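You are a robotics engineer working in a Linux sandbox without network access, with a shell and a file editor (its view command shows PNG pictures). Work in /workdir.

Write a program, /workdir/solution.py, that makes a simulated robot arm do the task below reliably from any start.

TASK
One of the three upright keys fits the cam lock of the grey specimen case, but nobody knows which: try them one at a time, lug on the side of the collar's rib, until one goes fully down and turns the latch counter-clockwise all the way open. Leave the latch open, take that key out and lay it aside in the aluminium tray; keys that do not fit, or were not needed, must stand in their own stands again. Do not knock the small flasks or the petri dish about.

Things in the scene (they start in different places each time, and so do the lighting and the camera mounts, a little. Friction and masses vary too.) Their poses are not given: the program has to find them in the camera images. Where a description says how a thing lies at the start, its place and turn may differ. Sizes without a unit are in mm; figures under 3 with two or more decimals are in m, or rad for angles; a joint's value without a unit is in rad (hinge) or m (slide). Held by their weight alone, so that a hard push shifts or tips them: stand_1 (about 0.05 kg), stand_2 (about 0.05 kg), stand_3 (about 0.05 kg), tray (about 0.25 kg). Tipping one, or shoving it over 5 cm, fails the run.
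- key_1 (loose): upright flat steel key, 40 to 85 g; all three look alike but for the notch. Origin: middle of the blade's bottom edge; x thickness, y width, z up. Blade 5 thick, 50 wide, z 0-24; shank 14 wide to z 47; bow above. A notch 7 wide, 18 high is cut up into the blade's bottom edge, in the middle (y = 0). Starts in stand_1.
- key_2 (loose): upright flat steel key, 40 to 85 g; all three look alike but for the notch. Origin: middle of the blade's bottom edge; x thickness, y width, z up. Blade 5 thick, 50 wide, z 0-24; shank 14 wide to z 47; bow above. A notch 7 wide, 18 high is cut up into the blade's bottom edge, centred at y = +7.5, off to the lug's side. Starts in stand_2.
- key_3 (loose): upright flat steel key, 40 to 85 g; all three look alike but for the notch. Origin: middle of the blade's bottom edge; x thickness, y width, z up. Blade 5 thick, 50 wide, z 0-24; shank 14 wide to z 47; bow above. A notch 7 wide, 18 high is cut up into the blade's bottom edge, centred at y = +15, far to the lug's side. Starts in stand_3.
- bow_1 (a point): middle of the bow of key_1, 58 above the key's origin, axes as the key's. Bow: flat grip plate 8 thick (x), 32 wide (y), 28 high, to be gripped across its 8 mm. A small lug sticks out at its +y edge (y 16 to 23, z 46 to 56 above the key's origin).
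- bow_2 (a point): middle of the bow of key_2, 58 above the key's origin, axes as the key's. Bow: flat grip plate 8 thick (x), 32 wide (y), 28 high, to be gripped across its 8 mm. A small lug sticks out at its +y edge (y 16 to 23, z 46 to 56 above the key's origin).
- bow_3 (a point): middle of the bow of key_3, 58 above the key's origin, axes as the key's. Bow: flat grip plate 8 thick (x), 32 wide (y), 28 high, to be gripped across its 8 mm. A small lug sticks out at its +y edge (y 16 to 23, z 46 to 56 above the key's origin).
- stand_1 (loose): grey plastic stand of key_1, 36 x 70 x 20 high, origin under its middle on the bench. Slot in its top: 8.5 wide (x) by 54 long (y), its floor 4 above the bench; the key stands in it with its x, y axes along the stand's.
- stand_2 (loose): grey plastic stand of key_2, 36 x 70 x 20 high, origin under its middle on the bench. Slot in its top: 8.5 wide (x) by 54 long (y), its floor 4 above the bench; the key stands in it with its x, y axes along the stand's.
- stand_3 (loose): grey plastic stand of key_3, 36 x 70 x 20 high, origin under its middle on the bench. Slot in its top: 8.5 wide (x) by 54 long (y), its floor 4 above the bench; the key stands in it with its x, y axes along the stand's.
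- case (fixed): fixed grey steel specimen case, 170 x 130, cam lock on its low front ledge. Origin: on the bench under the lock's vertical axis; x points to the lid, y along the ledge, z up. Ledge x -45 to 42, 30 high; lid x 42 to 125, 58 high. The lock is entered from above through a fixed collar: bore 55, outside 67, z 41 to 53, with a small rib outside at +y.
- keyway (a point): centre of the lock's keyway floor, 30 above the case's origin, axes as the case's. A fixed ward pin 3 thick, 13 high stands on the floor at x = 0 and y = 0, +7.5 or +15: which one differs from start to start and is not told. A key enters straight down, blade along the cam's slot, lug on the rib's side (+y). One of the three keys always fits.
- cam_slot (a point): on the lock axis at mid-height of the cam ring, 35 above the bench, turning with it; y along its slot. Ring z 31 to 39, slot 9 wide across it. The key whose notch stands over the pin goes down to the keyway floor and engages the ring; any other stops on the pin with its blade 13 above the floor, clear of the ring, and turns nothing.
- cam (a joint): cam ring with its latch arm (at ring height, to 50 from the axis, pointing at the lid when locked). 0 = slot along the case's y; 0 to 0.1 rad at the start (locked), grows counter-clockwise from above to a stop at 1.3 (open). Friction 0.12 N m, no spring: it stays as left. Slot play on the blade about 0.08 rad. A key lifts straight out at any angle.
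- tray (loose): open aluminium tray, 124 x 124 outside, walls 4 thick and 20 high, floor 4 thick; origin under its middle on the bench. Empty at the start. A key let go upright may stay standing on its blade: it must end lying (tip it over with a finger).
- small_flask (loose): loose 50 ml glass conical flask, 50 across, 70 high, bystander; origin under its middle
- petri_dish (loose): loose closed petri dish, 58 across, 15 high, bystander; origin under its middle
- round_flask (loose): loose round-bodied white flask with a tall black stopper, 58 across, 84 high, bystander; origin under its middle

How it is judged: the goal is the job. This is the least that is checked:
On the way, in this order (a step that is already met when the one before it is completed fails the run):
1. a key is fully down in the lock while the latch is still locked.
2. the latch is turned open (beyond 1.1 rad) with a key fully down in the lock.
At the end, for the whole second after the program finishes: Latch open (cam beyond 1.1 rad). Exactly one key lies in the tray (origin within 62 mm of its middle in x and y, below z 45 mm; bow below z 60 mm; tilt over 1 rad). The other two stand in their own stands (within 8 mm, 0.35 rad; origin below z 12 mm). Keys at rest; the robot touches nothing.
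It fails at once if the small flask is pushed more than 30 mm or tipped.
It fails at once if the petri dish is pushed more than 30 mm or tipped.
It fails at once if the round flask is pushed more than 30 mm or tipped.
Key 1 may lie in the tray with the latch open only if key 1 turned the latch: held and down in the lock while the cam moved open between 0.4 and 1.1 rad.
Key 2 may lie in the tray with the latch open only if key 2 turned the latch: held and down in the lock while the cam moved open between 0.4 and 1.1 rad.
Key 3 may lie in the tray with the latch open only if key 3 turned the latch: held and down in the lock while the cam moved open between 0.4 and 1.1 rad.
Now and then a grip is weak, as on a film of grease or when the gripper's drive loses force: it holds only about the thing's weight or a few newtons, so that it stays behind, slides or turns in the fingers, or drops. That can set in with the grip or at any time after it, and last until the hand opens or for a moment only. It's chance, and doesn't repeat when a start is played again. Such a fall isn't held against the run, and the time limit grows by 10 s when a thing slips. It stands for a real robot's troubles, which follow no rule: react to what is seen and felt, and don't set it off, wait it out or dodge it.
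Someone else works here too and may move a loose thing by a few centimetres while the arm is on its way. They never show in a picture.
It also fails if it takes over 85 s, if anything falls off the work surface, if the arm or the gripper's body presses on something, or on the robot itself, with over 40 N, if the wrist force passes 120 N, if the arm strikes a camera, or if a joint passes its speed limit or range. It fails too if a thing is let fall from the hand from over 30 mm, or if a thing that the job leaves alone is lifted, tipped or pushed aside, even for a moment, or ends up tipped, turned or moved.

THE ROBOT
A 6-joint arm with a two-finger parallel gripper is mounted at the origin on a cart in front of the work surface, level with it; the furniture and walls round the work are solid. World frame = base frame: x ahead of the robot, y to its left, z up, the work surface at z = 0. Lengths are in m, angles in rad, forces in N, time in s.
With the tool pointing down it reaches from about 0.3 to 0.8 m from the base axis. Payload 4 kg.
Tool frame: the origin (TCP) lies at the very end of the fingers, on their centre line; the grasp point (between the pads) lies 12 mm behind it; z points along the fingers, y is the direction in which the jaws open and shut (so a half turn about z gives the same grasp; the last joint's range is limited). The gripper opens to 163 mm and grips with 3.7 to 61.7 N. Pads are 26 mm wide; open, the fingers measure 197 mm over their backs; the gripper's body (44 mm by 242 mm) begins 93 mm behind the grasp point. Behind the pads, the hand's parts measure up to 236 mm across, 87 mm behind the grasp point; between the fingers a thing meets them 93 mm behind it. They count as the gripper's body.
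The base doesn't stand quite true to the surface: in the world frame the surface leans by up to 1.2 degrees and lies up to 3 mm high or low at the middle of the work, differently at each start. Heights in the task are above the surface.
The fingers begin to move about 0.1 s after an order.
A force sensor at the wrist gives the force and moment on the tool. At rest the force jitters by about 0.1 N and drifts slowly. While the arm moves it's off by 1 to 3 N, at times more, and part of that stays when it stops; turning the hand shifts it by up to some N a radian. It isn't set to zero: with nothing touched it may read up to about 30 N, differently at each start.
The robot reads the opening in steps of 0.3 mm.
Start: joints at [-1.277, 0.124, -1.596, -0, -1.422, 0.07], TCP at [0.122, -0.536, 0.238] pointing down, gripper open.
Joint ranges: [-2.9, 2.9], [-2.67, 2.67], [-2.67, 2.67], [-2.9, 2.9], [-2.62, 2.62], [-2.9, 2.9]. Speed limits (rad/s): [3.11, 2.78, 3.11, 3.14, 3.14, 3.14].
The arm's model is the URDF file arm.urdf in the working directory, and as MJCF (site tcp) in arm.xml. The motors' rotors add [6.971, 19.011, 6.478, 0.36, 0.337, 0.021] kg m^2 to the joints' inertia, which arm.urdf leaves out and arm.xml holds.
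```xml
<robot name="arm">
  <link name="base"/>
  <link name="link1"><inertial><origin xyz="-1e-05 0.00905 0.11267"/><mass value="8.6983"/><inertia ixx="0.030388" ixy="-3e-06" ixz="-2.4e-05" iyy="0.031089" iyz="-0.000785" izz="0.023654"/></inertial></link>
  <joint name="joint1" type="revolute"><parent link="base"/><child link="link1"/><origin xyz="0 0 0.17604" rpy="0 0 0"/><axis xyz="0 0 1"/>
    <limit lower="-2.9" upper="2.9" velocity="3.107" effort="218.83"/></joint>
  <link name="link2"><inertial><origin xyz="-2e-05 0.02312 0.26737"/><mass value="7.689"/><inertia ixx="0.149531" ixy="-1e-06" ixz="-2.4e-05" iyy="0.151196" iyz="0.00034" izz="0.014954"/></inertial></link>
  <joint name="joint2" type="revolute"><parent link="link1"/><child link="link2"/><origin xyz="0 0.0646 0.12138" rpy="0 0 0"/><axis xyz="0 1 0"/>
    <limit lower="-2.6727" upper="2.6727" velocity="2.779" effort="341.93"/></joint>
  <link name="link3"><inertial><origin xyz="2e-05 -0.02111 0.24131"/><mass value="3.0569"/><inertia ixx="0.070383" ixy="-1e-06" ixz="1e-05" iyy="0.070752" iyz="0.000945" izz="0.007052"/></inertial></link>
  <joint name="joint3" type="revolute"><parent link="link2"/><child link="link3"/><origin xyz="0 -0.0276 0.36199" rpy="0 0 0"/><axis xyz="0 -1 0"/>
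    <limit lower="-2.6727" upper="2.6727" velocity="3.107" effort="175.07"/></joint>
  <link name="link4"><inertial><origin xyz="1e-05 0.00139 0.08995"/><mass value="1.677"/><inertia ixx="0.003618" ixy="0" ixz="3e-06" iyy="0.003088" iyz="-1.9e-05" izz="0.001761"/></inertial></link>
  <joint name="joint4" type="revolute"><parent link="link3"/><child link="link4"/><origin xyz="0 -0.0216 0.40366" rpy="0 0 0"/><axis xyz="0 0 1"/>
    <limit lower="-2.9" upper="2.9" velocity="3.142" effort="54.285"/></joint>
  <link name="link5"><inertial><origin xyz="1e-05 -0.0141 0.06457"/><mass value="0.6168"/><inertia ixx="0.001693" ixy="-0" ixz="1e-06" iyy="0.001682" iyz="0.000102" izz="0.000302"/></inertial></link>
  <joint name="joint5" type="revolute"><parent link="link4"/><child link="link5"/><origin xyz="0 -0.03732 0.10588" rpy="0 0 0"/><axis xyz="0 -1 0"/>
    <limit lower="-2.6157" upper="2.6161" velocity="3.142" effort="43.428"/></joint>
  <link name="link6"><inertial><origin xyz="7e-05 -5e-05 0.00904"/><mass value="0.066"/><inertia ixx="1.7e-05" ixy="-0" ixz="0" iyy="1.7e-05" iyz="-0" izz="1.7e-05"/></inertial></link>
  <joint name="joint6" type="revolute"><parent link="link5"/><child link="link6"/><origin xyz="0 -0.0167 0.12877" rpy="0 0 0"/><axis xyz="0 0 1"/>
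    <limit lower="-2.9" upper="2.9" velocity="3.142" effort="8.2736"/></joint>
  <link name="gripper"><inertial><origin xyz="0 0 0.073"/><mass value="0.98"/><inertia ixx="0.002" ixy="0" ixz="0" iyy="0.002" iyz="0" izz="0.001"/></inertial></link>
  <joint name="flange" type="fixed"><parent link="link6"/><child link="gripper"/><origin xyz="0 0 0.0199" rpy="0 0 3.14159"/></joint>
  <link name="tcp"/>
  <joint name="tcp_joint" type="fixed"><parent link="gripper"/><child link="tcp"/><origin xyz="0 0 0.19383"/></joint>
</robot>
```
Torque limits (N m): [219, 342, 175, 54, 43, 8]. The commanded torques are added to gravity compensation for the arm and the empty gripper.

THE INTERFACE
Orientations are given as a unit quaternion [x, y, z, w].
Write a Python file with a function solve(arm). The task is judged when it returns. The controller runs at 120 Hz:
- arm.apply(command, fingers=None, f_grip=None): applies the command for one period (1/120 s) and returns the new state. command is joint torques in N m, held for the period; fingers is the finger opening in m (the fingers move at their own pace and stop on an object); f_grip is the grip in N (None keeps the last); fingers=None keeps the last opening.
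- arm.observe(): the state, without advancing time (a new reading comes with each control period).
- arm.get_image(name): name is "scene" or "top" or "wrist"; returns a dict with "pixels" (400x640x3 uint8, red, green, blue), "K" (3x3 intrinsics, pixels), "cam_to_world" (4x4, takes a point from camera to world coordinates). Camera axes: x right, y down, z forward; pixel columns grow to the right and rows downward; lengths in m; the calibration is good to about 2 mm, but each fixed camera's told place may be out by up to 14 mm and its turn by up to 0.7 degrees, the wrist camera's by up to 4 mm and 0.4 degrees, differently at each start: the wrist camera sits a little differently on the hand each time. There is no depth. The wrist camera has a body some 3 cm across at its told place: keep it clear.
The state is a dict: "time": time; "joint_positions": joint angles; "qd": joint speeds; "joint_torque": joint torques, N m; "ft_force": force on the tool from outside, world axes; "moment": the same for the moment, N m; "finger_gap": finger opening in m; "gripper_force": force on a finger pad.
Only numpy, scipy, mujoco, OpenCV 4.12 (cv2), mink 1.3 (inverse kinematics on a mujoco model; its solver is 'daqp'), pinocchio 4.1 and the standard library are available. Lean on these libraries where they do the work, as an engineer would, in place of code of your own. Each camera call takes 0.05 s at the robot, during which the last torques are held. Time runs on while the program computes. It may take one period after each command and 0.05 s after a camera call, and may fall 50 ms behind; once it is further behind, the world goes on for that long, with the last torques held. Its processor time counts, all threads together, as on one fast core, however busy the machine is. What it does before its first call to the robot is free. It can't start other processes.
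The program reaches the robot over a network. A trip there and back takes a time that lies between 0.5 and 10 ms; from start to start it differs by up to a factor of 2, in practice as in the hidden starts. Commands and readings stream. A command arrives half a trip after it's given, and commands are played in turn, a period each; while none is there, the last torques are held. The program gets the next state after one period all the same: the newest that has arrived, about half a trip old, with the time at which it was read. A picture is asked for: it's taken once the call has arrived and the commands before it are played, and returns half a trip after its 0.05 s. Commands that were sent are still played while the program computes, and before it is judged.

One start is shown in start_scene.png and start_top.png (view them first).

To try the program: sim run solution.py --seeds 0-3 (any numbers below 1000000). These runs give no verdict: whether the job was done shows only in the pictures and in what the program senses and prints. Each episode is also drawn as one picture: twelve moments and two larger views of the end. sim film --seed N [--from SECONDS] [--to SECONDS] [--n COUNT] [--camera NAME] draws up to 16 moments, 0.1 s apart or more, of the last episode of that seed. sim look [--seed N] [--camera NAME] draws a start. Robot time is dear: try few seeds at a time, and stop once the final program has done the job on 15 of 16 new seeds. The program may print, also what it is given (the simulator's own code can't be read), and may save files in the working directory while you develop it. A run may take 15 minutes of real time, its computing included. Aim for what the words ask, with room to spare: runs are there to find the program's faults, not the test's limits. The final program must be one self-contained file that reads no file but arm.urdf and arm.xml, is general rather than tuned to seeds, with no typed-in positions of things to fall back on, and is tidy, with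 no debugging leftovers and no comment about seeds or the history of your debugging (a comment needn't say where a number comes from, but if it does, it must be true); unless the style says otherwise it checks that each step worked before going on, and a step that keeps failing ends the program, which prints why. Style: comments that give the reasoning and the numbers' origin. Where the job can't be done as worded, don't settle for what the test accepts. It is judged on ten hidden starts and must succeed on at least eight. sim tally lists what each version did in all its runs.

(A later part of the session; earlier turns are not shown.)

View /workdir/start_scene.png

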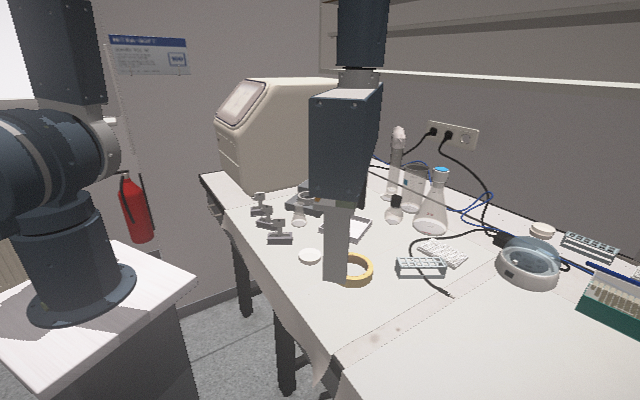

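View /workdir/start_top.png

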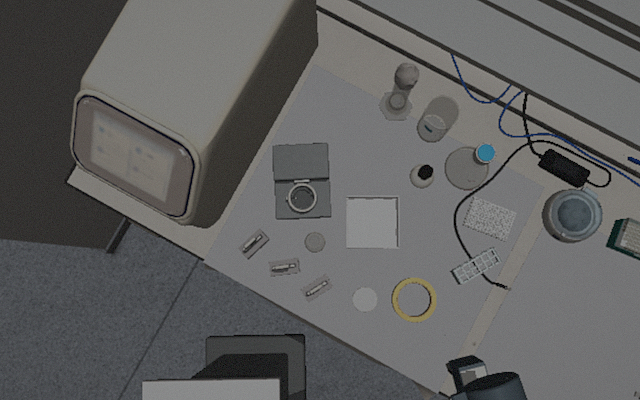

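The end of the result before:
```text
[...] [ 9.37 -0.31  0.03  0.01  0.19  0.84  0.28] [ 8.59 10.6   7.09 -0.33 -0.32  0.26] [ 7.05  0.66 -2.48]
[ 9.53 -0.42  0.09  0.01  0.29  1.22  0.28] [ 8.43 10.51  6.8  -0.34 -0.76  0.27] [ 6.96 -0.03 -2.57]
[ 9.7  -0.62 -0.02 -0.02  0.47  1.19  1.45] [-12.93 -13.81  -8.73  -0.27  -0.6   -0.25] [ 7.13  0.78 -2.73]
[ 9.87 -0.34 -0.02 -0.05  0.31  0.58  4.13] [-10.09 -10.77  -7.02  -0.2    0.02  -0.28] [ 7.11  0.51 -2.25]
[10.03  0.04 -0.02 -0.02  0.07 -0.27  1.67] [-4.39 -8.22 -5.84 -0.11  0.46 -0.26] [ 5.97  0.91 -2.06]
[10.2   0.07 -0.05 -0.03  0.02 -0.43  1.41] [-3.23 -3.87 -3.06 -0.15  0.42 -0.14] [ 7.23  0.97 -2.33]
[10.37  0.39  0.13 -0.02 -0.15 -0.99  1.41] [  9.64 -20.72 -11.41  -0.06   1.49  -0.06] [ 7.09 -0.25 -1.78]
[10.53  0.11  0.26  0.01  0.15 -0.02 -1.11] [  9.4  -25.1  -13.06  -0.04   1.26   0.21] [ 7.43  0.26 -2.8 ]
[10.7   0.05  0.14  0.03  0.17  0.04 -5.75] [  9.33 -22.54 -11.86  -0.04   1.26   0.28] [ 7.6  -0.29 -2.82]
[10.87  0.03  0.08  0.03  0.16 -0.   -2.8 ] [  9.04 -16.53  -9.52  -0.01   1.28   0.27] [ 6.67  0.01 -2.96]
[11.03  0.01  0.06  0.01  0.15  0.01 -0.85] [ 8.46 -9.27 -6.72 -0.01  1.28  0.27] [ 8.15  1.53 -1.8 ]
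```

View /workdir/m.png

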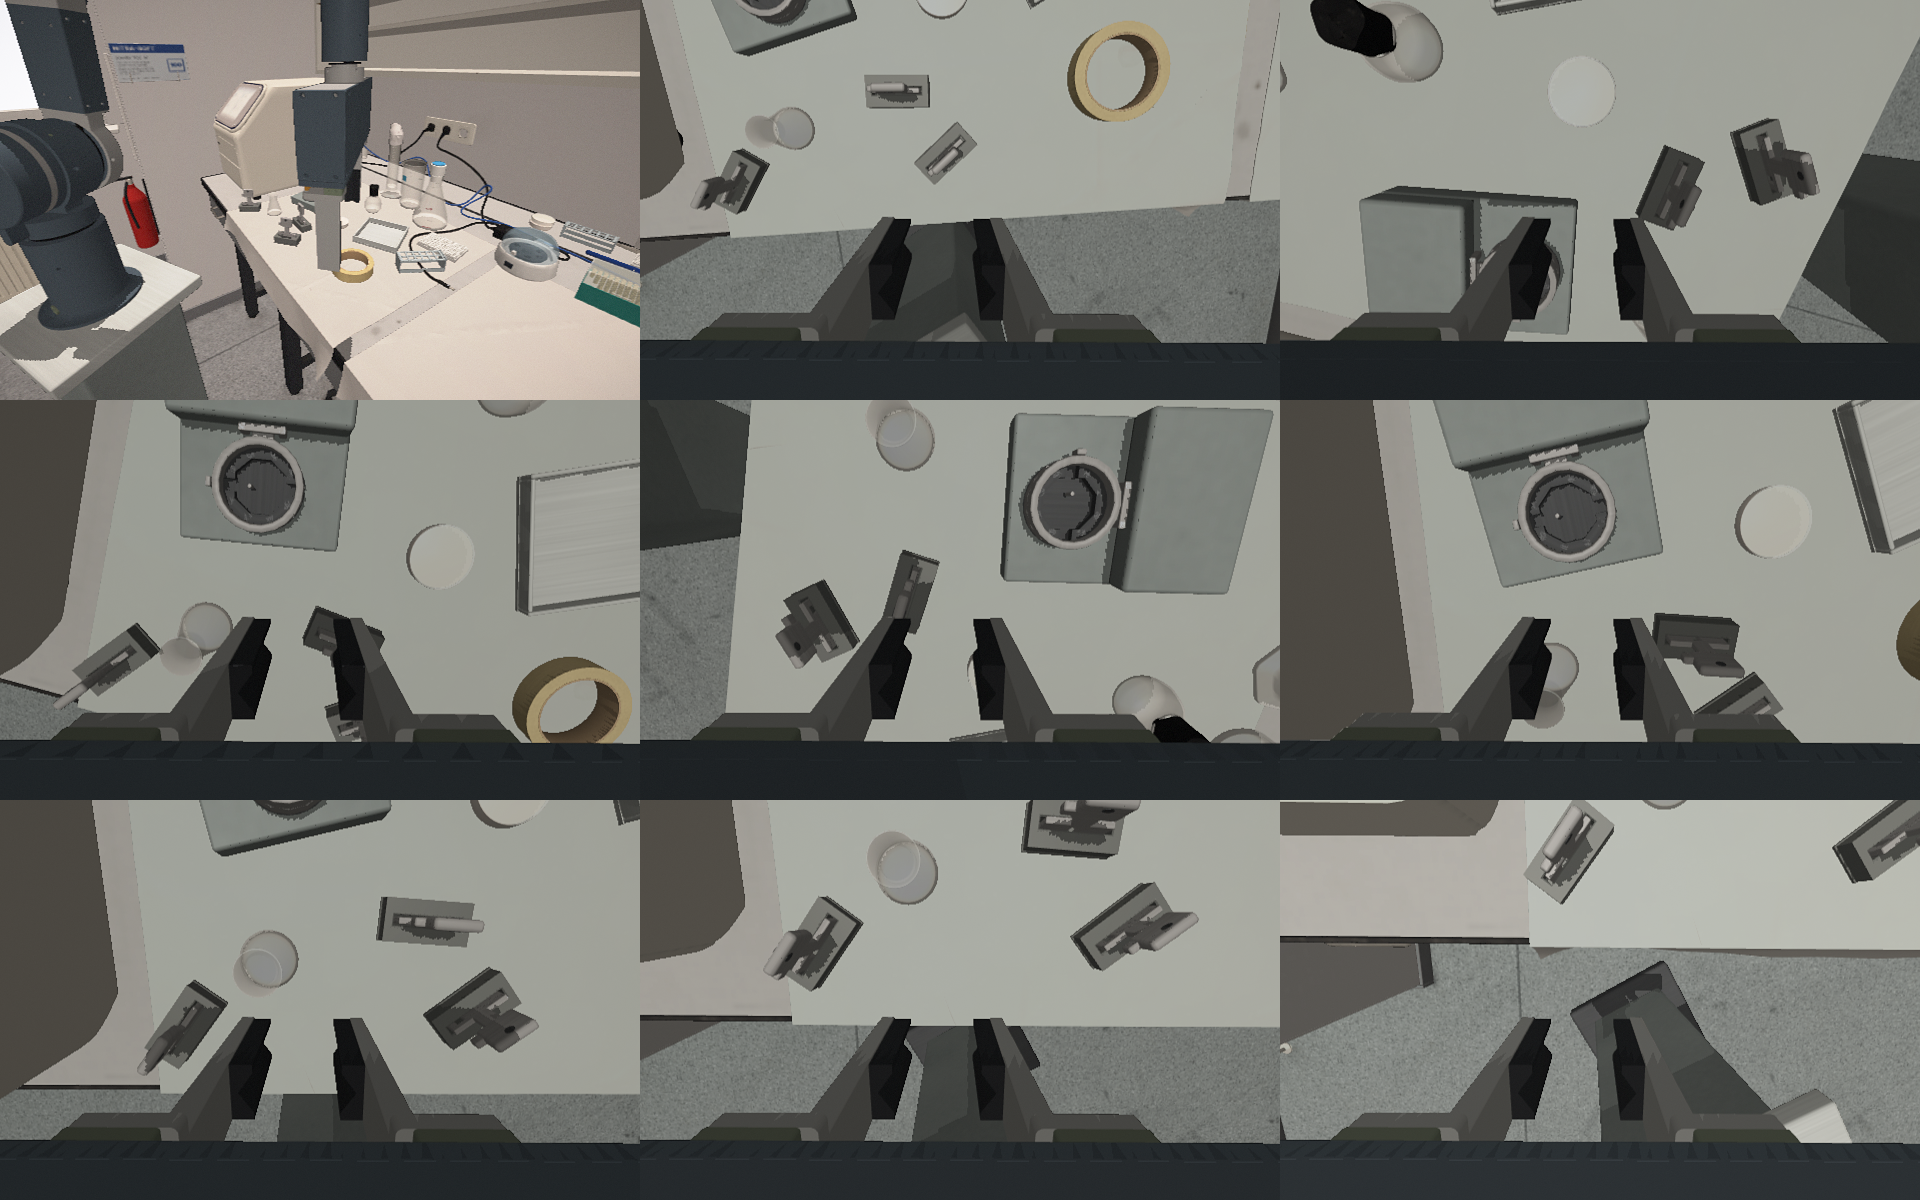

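```bash
cd /workdir; mkdir -p src; cat > src/a_vision.py <<'E'
import cv2
import mink
import mujoco
import numpy as np
from scipy.spatial.transform import Rotation

cv2.setNumThreads(1)  # all threads are charged as robot time, so more of them gain nothing
MM = 1e-3


class Failure(Exception):
    """A step that keeps failing; the text says why."""


# ------------------------------------------------------------------ geometry

def frame(x=0.0, y=0.0, z=0.0, yaw=0.0):
    c, s = np.cos(yaw), np.sin(yaw)
    return np.array([[c, -s, 0, x], [s, c, 0, y], [0, 0, 1, z], [0, 0, 0, 1.0]])


def turned(rotvec, shift=(0, 0, 0)):
    T = np.eye(4)
    T[:3, :3] = cv2.Rodrigues(np.array(rotvec, float))[0]
    T[:3, 3] = shift
    return T


def carry(T, points):
    return points @ T[:3, :3].T + T[:3, 3]


def heading(T):
    return np.arctan2(T[1, 0], T[0, 0])


def wrap(angle):
    return (angle + np.pi) % (2 * np.pi) - np.pi


def unit(v):
    return v / (np.linalg.norm(v, axis=-1, keepdims=True) + 1e-12)


inv = np.linalg.inv


class Shape:
    """Sample points on a thing's edges, and the boxes that can hide them. Sizes given in mm.

    A sample is its point, the edge's direction, the normals of the two faces that meet there,
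    the radius by which the edge is rounded, and whether it shows as a line when it is not on
    the outline.
    """

    def __init__(self):
        self.rows = np.zeros((0, 14))
        self.boxes = []

    def edge(self, a, b, n1, n2, radius=0.0, crease=False, step=3.0):
        a, b = np.array(a, float), np.array(b, float)
        count = max(2, round(np.linalg.norm(b - a) / step))
        points = a + np.outer((np.arange(count) + 0.5) / count, b - a)
        rest = np.r_[unit(b - a), n1, n2, radius * MM, crease]
        self.rows = np.vstack([self.rows, np.c_[points * MM, np.tile(rest, (count, 1))]])
        return self

    def box(self, low, high, radius=0.0, crease=False, step=3.0):
        self.boxes.append(np.array([low, high]) * MM)
        core = np.array([np.add(low, radius), np.subtract(high, radius)], float)
        for i, j, k in ((0, 1, 2), (1, 2, 0), (2, 0, 1)):
            for side_j in (0, 1):
                for side_k in (0, 1):
                    ends = core.copy()
                    ends[:, j], ends[:, k] = core[side_j, j], core[side_k, k]
                    n1, n2 = np.eye(3)[j] * (2 * side_j - 1), np.eye(3)[k] * (2 * side_k - 1)
                    self.edge(*ends, n1, n2, radius, crease, step)
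        return self

    def rim(self, half_x, half_y, z, step=3.0):
        """The upper edge of a rectangular hollow."""
        for s in (-1, 1):
            self.edge((s * half_x, -half_y, z), (s * half_x, half_y, z), (-s, 0, 0), (0, 0, 1),
                      0, True, step)
            self.edge((-half_x, s * half_y, z), (half_x, s * half_y, z), (0, -s, 0), (0, 0, 1),
                      0, True, step)
        return self

    def ring(self, r, z, outward, radius):
        for a in np.linspace(0, 2 * np.pi, 60, endpoint=False):
            out, along = np.array([np.cos(a), np.sin(a), 0]), np.array([-np.sin(a), np.cos(a), 0])
            point = out * (r - outward * radius) + (0, 0, z - radius)
            row = np.r_[point * MM, along, out * outward, 0, 0, 1, radius * MM, False]
            self.rows = np.vstack([self.rows, row])
        return self

    def hidden_by(self, low, high):
        self.boxes.append(np.array([low, high]) * MM)
        return self

    def plus(self, other, T=np.eye(4), edges=True):
        """This shape with another one added, which is only shifted (T) or half turned."""
        both = Shape()
        rows = other.rows.copy()
        rows[:, :3] = carry(T, rows[:, :3])
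        rows[:, 3:12] = (rows[:, 3:12].reshape(-1, 3) @ T[:3, :3].T).reshape(-1, 9)
        both.rows = np.vstack([self.rows, rows]) if edges else self.rows
        both.boxes = self.boxes + [np.sort(carry(T, b), axis=0) for b in other.boxes]
        return both

    def seen_from(self, eye):
        """Points, directions and outward normals of the edges that show from `eye`."""
        p, d, n1, n2 = (self.rows[:, i:i + 3] for i in (0, 3, 6, 9))
        radius, crease = self.rows[:, 12:13], self.rows[:, 13] > 0
        ray = unit(eye - p)
        front1, front2 = (n1 * ray).sum(1) > 0, (n2 * ray).sum(1) > 0
        out = np.cross(d, ray)
        shows = ((front1 != front2) | (crease & front1)) & (np.linalg.norm(out, axis=1) > 0.35)
        out = unit(out) * np.sign(((n1 + n2) * out).sum(1))[:, None]
        p = p + radius * out
        for low, high in self.boxes:  # slab test; the margin keeps a box from hiding its own edges
            margin = 0.3 * MM + 0.35 * radius
            a, b = (low + margin - p) / (ray + 1e-12), (high - margin - p) / (ray + 1e-12)
            enter, leave = np.minimum(a, b).max(1), np.maximum(a, b).min(1)
            shows &= ~((enter < leave) & (leave > 0) & (high - low > 2 * margin).all(1))
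        return p[shows], d[shows], out[shows]


# Sizes are the task's. The radii of the rounded edges and the thickness of lug and shank are
# read off wrist pictures.
KEY_BODY = (Shape().box((-2.5, -25, 0), (2.5, 25, 24), 0.7, step=2)
            .box((-2.5, -7, 22), (2.5, 7, 47), 0.7, step=2)
            .box((-4, -16, 44), (4, 16, 72), 2.5, step=2))
LUG = Shape().box((-3, 13, 46), (3, 23, 56), 1.2, step=1)
KEY = KEY_BODY.plus(LUG)
STAND = Shape().box((-18, -35, 0), (18, 35, 20), crease=True).rim(4.25, 27, 20)
TRAY = Shape().box((-62, -62, 0), (62, 62, 20), step=6).rim(58, 58, 20, step=6)
CASE = (Shape().box((-45, -65, 0), (48, 65, 30), 2, step=5)
        .box((42, -65, 0), (125, 65, 58), 2, step=5)
        .ring(33.5, 53, 1, 1.5).ring(27.5, 53, -1, 1.5))
SLOT_FLOOR = 4 * MM


def rectangle(x0, x1, half_y):
    return [(x0, -half_y), (x1, -half_y), (x1, half_y), (x0, half_y), (x0, -half_y)]


def circle(r):
    return [(r * np.cos(a), r * np.sin(a)) for a in np.linspace(0, 2 * np.pi, 25)]


# Flat line drawings for the coarse search: the height they lie at, and their lines (mm).
STAND_PLAN = (20, [rectangle(-18, 18, 35), rectangle(-4, 4, 26)])
TRAY_PLAN = (20, [rectangle(-62, 62, 62), rectangle(-58, 58, 58)])
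CASE_PLAN = (45, [rectangle(-45, 125, 65), [(42, -65), (42, 65)], circle(33.5), circle(27.5)])


# -------------------------------------------------------------------- vision

class Picture:
    """A camera picture. `free` marks the pixels that the hand does not cover."""

    def __init__(self, shot, hand=None, gap=0.0):
        self.K, self.told = np.array(shot["K"]), np.array(shot["cam_to_world"])
        self.hand = hand
        # The logarithm gives an edge the same contrast in shadow as in light.
        self.tone = np.log(cv2.GaussianBlur(np.float32(shot["pixels"]), (0, 0), 0.7) + 40)
        self.free = np.zeros(self.tone.shape[:2], np.uint8)
        self.free[3:-3, 3:-3] = 1
        if hand is not None:
            # Generous hulls of the fingers and the body, as they show in wrist pictures.
            to_camera = inv(self.told) @ hand
            for side in (-1, 1):
                finger = [(x * MM, side * (gap / 2 + y * MM), z * MM) for x in (-19, 19)
                          for y, z in ((-4, 3), (15, 3), (-4, -95), (32, -95))]
                self.cover(to_camera, finger)
            self.free[int(self.project(to_camera, np.array([[0.024, 0, -0.098]]))[0, 1]):] = 0

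    def project(self, to_camera, points):
        p = carry(to_camera, points) @ self.K.T
        return p[:, :2] / p[:, 2:]

    def cover(self, to_camera, points):
        corners = np.int32(self.project(to_camera, np.array(points)).round())
        cv2.fillConvexPoly(self.free, cv2.convexHull(corners), 0)

    def search(self, to_camera, plan, centre, reach, yaws, cell):
        """Match a flat drawing to the picture, seen as from straight above the bench.

        Only the direction of edges counts, so colours and shadows hardly matter. Returns the
        best score (up to 1) and its yaw for every place, and the places' x and y.
        """
        height, lines = plan
        half = int(max(np.hypot(*p) for line in lines for p in line) * MM / cell) + 2
        steps = int(reach / cell)
        size = 2 * (steps + half) + 1
        x0, y0 = np.array(centre) - (steps + half) * cell
        H = self.K @ to_camera[:3] @ [[cell, 0, x0], [0, cell, y0], [0, 0, height * MM], [0, 0, 1]]
        flat, free = (cv2.warpPerspective(a, H, (size, size),
                                          flags=cv2.WARP_INVERSE_MAP | cv2.INTER_LINEAR)
                      for a in (self.tone, self.free))
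        gx, gy = (cv2.Sobel(flat, cv2.CV_32F, *d, scale=1 / 8) for d in ((1, 0), (0, 1)))
        xx, yy, xy = (gx * gx).sum(2), (gy * gy).sum(2), (gx * gy).sum(2)
        weight = cv2.erode(free, np.ones((3, 3), np.uint8)) / (xx + yy + 0.025 ** 2)
        field = cv2.GaussianBlur(np.dstack([(xx - yy) * weight, 2 * xy * weight]), (0, 0), 0.7)
        pieces = np.array([(a, b) for line in lines for a, b in zip(line, line[1:])], float)
        scores = []
        for yaw in yaws:
            drawing = np.zeros((2 * half + 1, 2 * half + 1, 2), np.float32)
            for a, b in pieces @ frame(yaw=yaw)[:2, :2].T * MM / cell + half:
                angle = 2 * np.arctan2(*(b - a)[::-1])
                cv2.line(drawing, np.int32(a * 16), np.int32(b * 16),
                         (-np.cos(angle), -np.sin(angle)), shift=4)
            drawing /= np.linalg.norm(drawing, axis=2).sum()
            scores.append(cv2.matchTemplate(field, drawing, cv2.TM_CCORR))
        offsets = np.arange(-steps, steps + 1) * cell
        x, y = np.meshgrid(centre[0] + offsets, centre[1] + offsets)
        return np.max(scores, axis=0), np.array(yaws)[np.argmax(scores, axis=0)], x, y

    def edges(self, shape, to_camera, window):
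        """Look across each visible model edge, `window` pixels either way, for the real one.

        Returns the model points, the normals in the picture, the pixels found, and how clear
        each is (0 to 1).
        """
        points, along, _ = shape.seen_from(inv(to_camera)[:3, 3])
        at = self.project(to_camera, points)
        col, row = np.clip(at, 0, np.array(self.free.shape[::-1]) - 1).astype(int).T
        keep = self.free[row, col] > 0
        points, along, at = points[keep], along[keep], at[keep]
        if not len(points):
            return points, at, at, np.zeros(0)
        tangent = unit(self.project(to_camera, points + along * MM) - at)
        normal = tangent[:, ::-1] * (-1, 1)
        offsets = np.arange(-window - 1, window + 1.01, 0.5)
        grid = at[:, None] + normal[:, None] * offsets[:, None]
        strips = [cv2.remap(self.tone, np.float32(grid + s * tangent[:, None]), None,
                            cv2.INTER_LINEAR, borderMode=cv2.BORDER_REPLICATE) for s in (-1, 0, 1)]
        profile = sum(strips) / 3
        slope = np.linalg.norm(profile[:, 2:] - profile[:, :-2], axis=2)
        drift = np.linalg.norm(strips[2] - strips[0], axis=2)[:, 2:-2] / 2
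        before, here, after = slope[:, :-2], slope[:, 1:-1], slope[:, 2:]
        clear = here ** 2 / (here ** 2 + 4 * drift ** 2 + 0.03 ** 2)
        clear *= (here >= before) & (here > after)
        near = np.exp(-0.5 * (offsets[2:-2] / (0.7 * window)) ** 2)
        best = np.arange(len(at)), np.argmax(clear * near * here ** 0.25, axis=1)
        peak = 0.25 * (after - before)[best] / ((2 * here - before - after)[best] + 1e-9)
        offset = offsets[2:-2][best[1]] + np.clip(peak, -0.25, 0.25)
        return points, normal, at + normal * offset[:, None], clear[best]

    def support(self, shape, to_camera):
        """The share of the visible model edges that the picture bears out, and their number."""
        clear = self.edges(shape, to_camera, 1.5)[3]
        return clear.sum() / max(len(clear), 1), len(clear)

    def fit(self, shape, to_camera, mean, covariance, windows):
        """Iterated Kalman update of the unknowns that `to_camera(unknowns)` depends on."""
        x, prior = mean.copy(), inv(covariance)
        information = prior
        for window in windows:
            T = to_camera(x)
            points, normal, found, clear = self.edges(shape, T, window)
            at = self.project(T, points)
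            J = np.zeros((len(points), len(x)))
            for i, nudge in enumerate(np.eye(len(x)) * 1e-5):
                nudged = to_camera(x + nudge)
                if (nudged != T).any():
                    J[:, i] = ((self.project(nudged, points) - at) * normal).sum(1) / 1e-5
            error, step = ((found - at) * normal).sum(1), np.zeros(len(x))
            for _ in range(4):
                # Cauchy weights shed wrong matches. The noise is put at 1.5 pixels, well above
                # the scatter, because neighbouring samples share their errors.
                weight = clear / (1 + ((error - J @ step) / (0.3 * window)) ** 2) / 1.5 ** 2
                information = prior + J.T @ (J * weight[:, None])
                step = np.linalg.solve(information, J.T @ (weight * error) + prior @ (mean - x))
            x = x + step
        return x, inv(information)


class Scene:
    """One joint estimate of the wrist camera's mounting error, the bench and the things on it.

    Seeing the fixed case with the hand turned different ways separates the camera's error from
    the things' places, which the 2 mm of play in lock and stands calls for.
    Unknowns: camera turn (3) and shift (3); bench height and lean (3); x, y, yaw of each thing.
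    """

    STANDS = ("stand A", "stand B", "stand C")
    NAMES = ("case", "tray") + STANDS
    LOOSE = np.diag([0.01, 0.01, 0.1]) ** 2

    def __init__(self, top):
        self.x = np.zeros(9 + 3 * len(self.NAMES))
        # Spreads from the task's bounds: 0.4 degrees, 4 mm; 3 mm, 1.2 degrees.
        self.P = np.diag(np.r_[[0.004] * 3, [0.0025] * 3, 0.003, 0.012, 0.012, [0.02] * 15] ** 2)
        self.find_all(top)
        self.middle = self.x[9:].reshape(-1, 3)[:, :2].mean(0)

    def slot(self, name):
        start = 9 + 3 * self.NAMES.index(name)
        return slice(start, start + 3)

    def find_all(self, top):
        """Rough places from the top camera, anywhere in the arm's reach (0.3 to 0.8 m)."""
        to_camera, taken = inv(top.told), []
        centre = top.told[:2, 3] - top.told[:2, 2] * top.told[2, 3] / top.told[2, 2]
        for names, plan, period, step, radius in (
                (("case",), CASE_PLAN, 2 * np.pi, 0.08, 0.075),
                (("tray",), TRAY_PLAN, np.pi / 2, 0.06, 0.075),
                (self.STANDS, STAND_PLAN, np.pi, 0.1, 0.045)):
            yaws = np.arange(-period / 2, period / 2, step)
            score, yaw, x, y = top.search(to_camera, plan, centre, 0.3, yaws, 2.5 * MM)
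            score[abs(np.hypot(x, y) - 0.55) > 0.25] = 0
            for name in names:
                for (tx, ty), r in taken:
                    score[np.hypot(x - tx, y - ty) < r] = 0
                best = np.unravel_index(score.argmax(), score.shape)
                if DEBUG: print(name, score[best].round(2), end='; ') #DBG
                if score[best] < 0.15:
                    raise Failure(f"the top camera does not show the {name}")
                self.x[self.slot(name)] = x[best], y[best], yaw[best]
                taken.append(((x[best], y[best]), radius))
                if name == "case":
                    taken.append(((frame(x[best], y[best], 0, yaw[best]) @ (0.085, 0, 0, 1))[:2],
                                  radius))
        if DEBUG: print('next', score[np.all([np.hypot(x - tx, y - ty) > r for (tx, ty), r in taken], axis=0)].max().round(2)) #DBG

    def bench(self, x=None):
        x = self.x if x is None else x
        return turned((x[7], x[8], 0), (*self.middle, x[6])) @ frame(*-self.middle)

    def pose(self, name, x=None):
        x = self.x if x is None else x
        px, py, yaw = x[self.slot(name)]
        return self.bench(x) @ frame(px, py, 0, yaw)

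    def to_camera(self, picture, x=None):
        x = self.x if x is None else x
        return turned(x[:3], x[3:6]) @ inv(picture.told)

    def locate(self, picture, name, shape, plan, reach, turn):
        """Find a thing within `reach` and `turn` of where it was, then fit its edges."""
        x, P, own = self.x.copy(), self.P.copy(), self.slot(name)
        if reach:
            yaws = x[own][2] + np.arange(-turn, turn + 0.01, 0.07)
            score, yaw, px, py = picture.search(self.to_camera(picture) @ self.bench(), plan,
                                                x[own][:2], reach, yaws, 1.5 * MM)
            for other in self.STANDS:  # the stands look alike: keep off the other two
                if name in self.STANDS and other != name:
                    ox, oy, _ = x[self.slot(other)]
                    score[np.hypot(px - ox, py - oy) < 0.035] = -1
            best = np.unravel_index(score.argmax(), score.shape)
            x[own] = px[best], py[best], yaw[best]
            P[own], P[:, own] = 0, 0
            P[own, own] = self.LOOSE
        x, P = picture.fit(shape, lambda x: self.to_camera(picture, x) @ self.pose(name, x), x, P,
                           (7, 5, 3, 2, 2) if reach else (4, 3, 2, 2))
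        share, count = picture.support(shape, self.to_camera(picture, x) @ self.pose(name, x))
        if DEBUG: print(f'  {name} r{reach} share {share:.2f} n {count}', (x[own]*1e3).round(1), ((x - self.x)[own]*1e3).round(1), (x[:9]*1e3).round(1)) #DBG
        if share < 0.4 or count < 30:
            return False
        self.x, self.P = x, P
        return True
E
cat > tv.py <<'E'
import pickle,sys,time,glob
DEBUG=True
exec(open('src/a_vision.py').read())
np.set_printoptions(suppress=True,linewidth=200)
ref=pickle.load(open('d/s0.pkl','rb'))[0]
out=[]
for i in range(10,40):
    sh=dict(ref,pixels=cv2.imread(f'tops/{i}.png')[...,::-1]);t=time.time()
    p=Picture(sh);print(i,end=' ');s=Scene(p);im=cv2.convertScaleAbs(sh['pixels'][...,::-1],alpha=1.4)
    for n,sp in zip(s.NAMES,(CASE,TRAY,STAND,STAND,STAND)):
        T=inv(p.told)@s.pose(n)
        for u in p.project(T,sp.seen_from(inv(T)[:3,3])[0]): im[int(u[1]+.5)%400,int(u[0]+.5)%640]=(0,0,255)
    out.append(im[90:350,140:460])
print(time.time()-t)
cv2.imwrite('m.png',np.vstack([np.hstack(out[i:i+6]) for i in range(0,30,6)]))
E
python tv.py
```

View /workdir/m.png

```text
10 case 0.75; tray 0.47; stand A 0.66; stand B 0.64; stand C 0.6; next 0.31
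11 case 0.78; tray 0.58; stand A 0.75; stand B 0.74; stand C 0.73; next 0.37
12 case 0.71; tray 0.54; stand A 0.71; stand B 0.7; stand C 0.65; next 0.35
13 case 0.72; tray 0.52; stand A 0.68; stand B 0.68; stand C 0.63; next 0.34
14 case 0.78; tray 0.62; stand A 0.73; stand B 0.72; stand C 0.64; next 0.42
15 case 0.75; tray 0.6; stand A 0.57; stand B 0.46; stand C 0.44; next 0.36
16 case 0.7; tray 0.53; stand A 0.68; stand B 0.66; stand C 0.64; next 0.46
17 case 0.68; tray 0.66; stand A 0.69; stand B 0.68; stand C 0.61; next 0.37
18 case 0.75; tray 0.4; stand A 0.67; stand B 0.65; stand C 0.63; next 0.44
19 case 0.73; tray 0.57; stand A 0.68; stand B 0.67; stand C 0.65; next 0.33
20 case 0.72; tray 0.59; stand A 0.76; stand B 0.7; stand C 0.66; next 0.39
21 case 0.72; tray 0.59; stand A 0.67; stand B 0.66; stand C 0.61; next 0.34
22 case 0.66; tray 0.38; stand A 0.65; stand B 0.63; stand C 0.59; next 0.46
23 case 0.77; tray 0.5; stand A 0.67; stand B 0.63; stand C 0.63; next 0.35
24 case 0.7; tray 0.49; stand A 0.54; stand B 0.47; stand C 0.46; next 0.45
25 case 0.74; tray 0.56; stand A 0.72; stand B 0.69; stand C 0.69; next 0.34
26 case 0.72; tray 0.48; stand A 0.69; stand B 0.68; stand C 0.6; next 0.34
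27 case 0.72; tray 0.56; stand A 0.71; stand B 0.65; stand C 0.64; next 0.38
28 case 0.75; tray 0.57; stand A 0.68; stand B 0.66; stand C 0.6; next 0.37
29 case 0.73; tray 0.56; stand A 0.69; stand B 0.67; stand C 0.66; next 0.39
30 case 0.72; tray 0.65; stand A 0.68; stand B 0.68; stand C 0.67; next 0.41
31 case 0.69; tray 0.53; stand A 0.64; stand B 0.64; stand C 0.6; next 0.36
32 case 0.68; tray 0.55; stand A 0.67; stand B 0.64; stand C 0.62; next 0.31
33 case 0.69; tray 0.55; stand A 0.66; stand B 0.65; stand C 0.65; next 0.44
34 case 0.69; tray 0.59; stand A 0.69; stand B 0.68; stand C 0.64; next 0.36
35 case 0.7; tray 0.35; stand A 0.73; stand B 0.67; stand C 0.66; next 0.35
36 case 0.72; tray 0.68; stand A 0.67; stand B 0.67; stand C 0.65; next 0.45
37 case 0.61; tray 0.48; stand A 0.68; stand B 0.67; stand C 0.66; next 0.45
38 case 0.67; tray 0.41; stand A 0.69; stand B 0.69; stand C 0.67; next 0.34
39 case 0.73; tray 0.5; stand A 0.71; stand B 0.65; stand C 0.64; next 0.46
1.966230869293213
```

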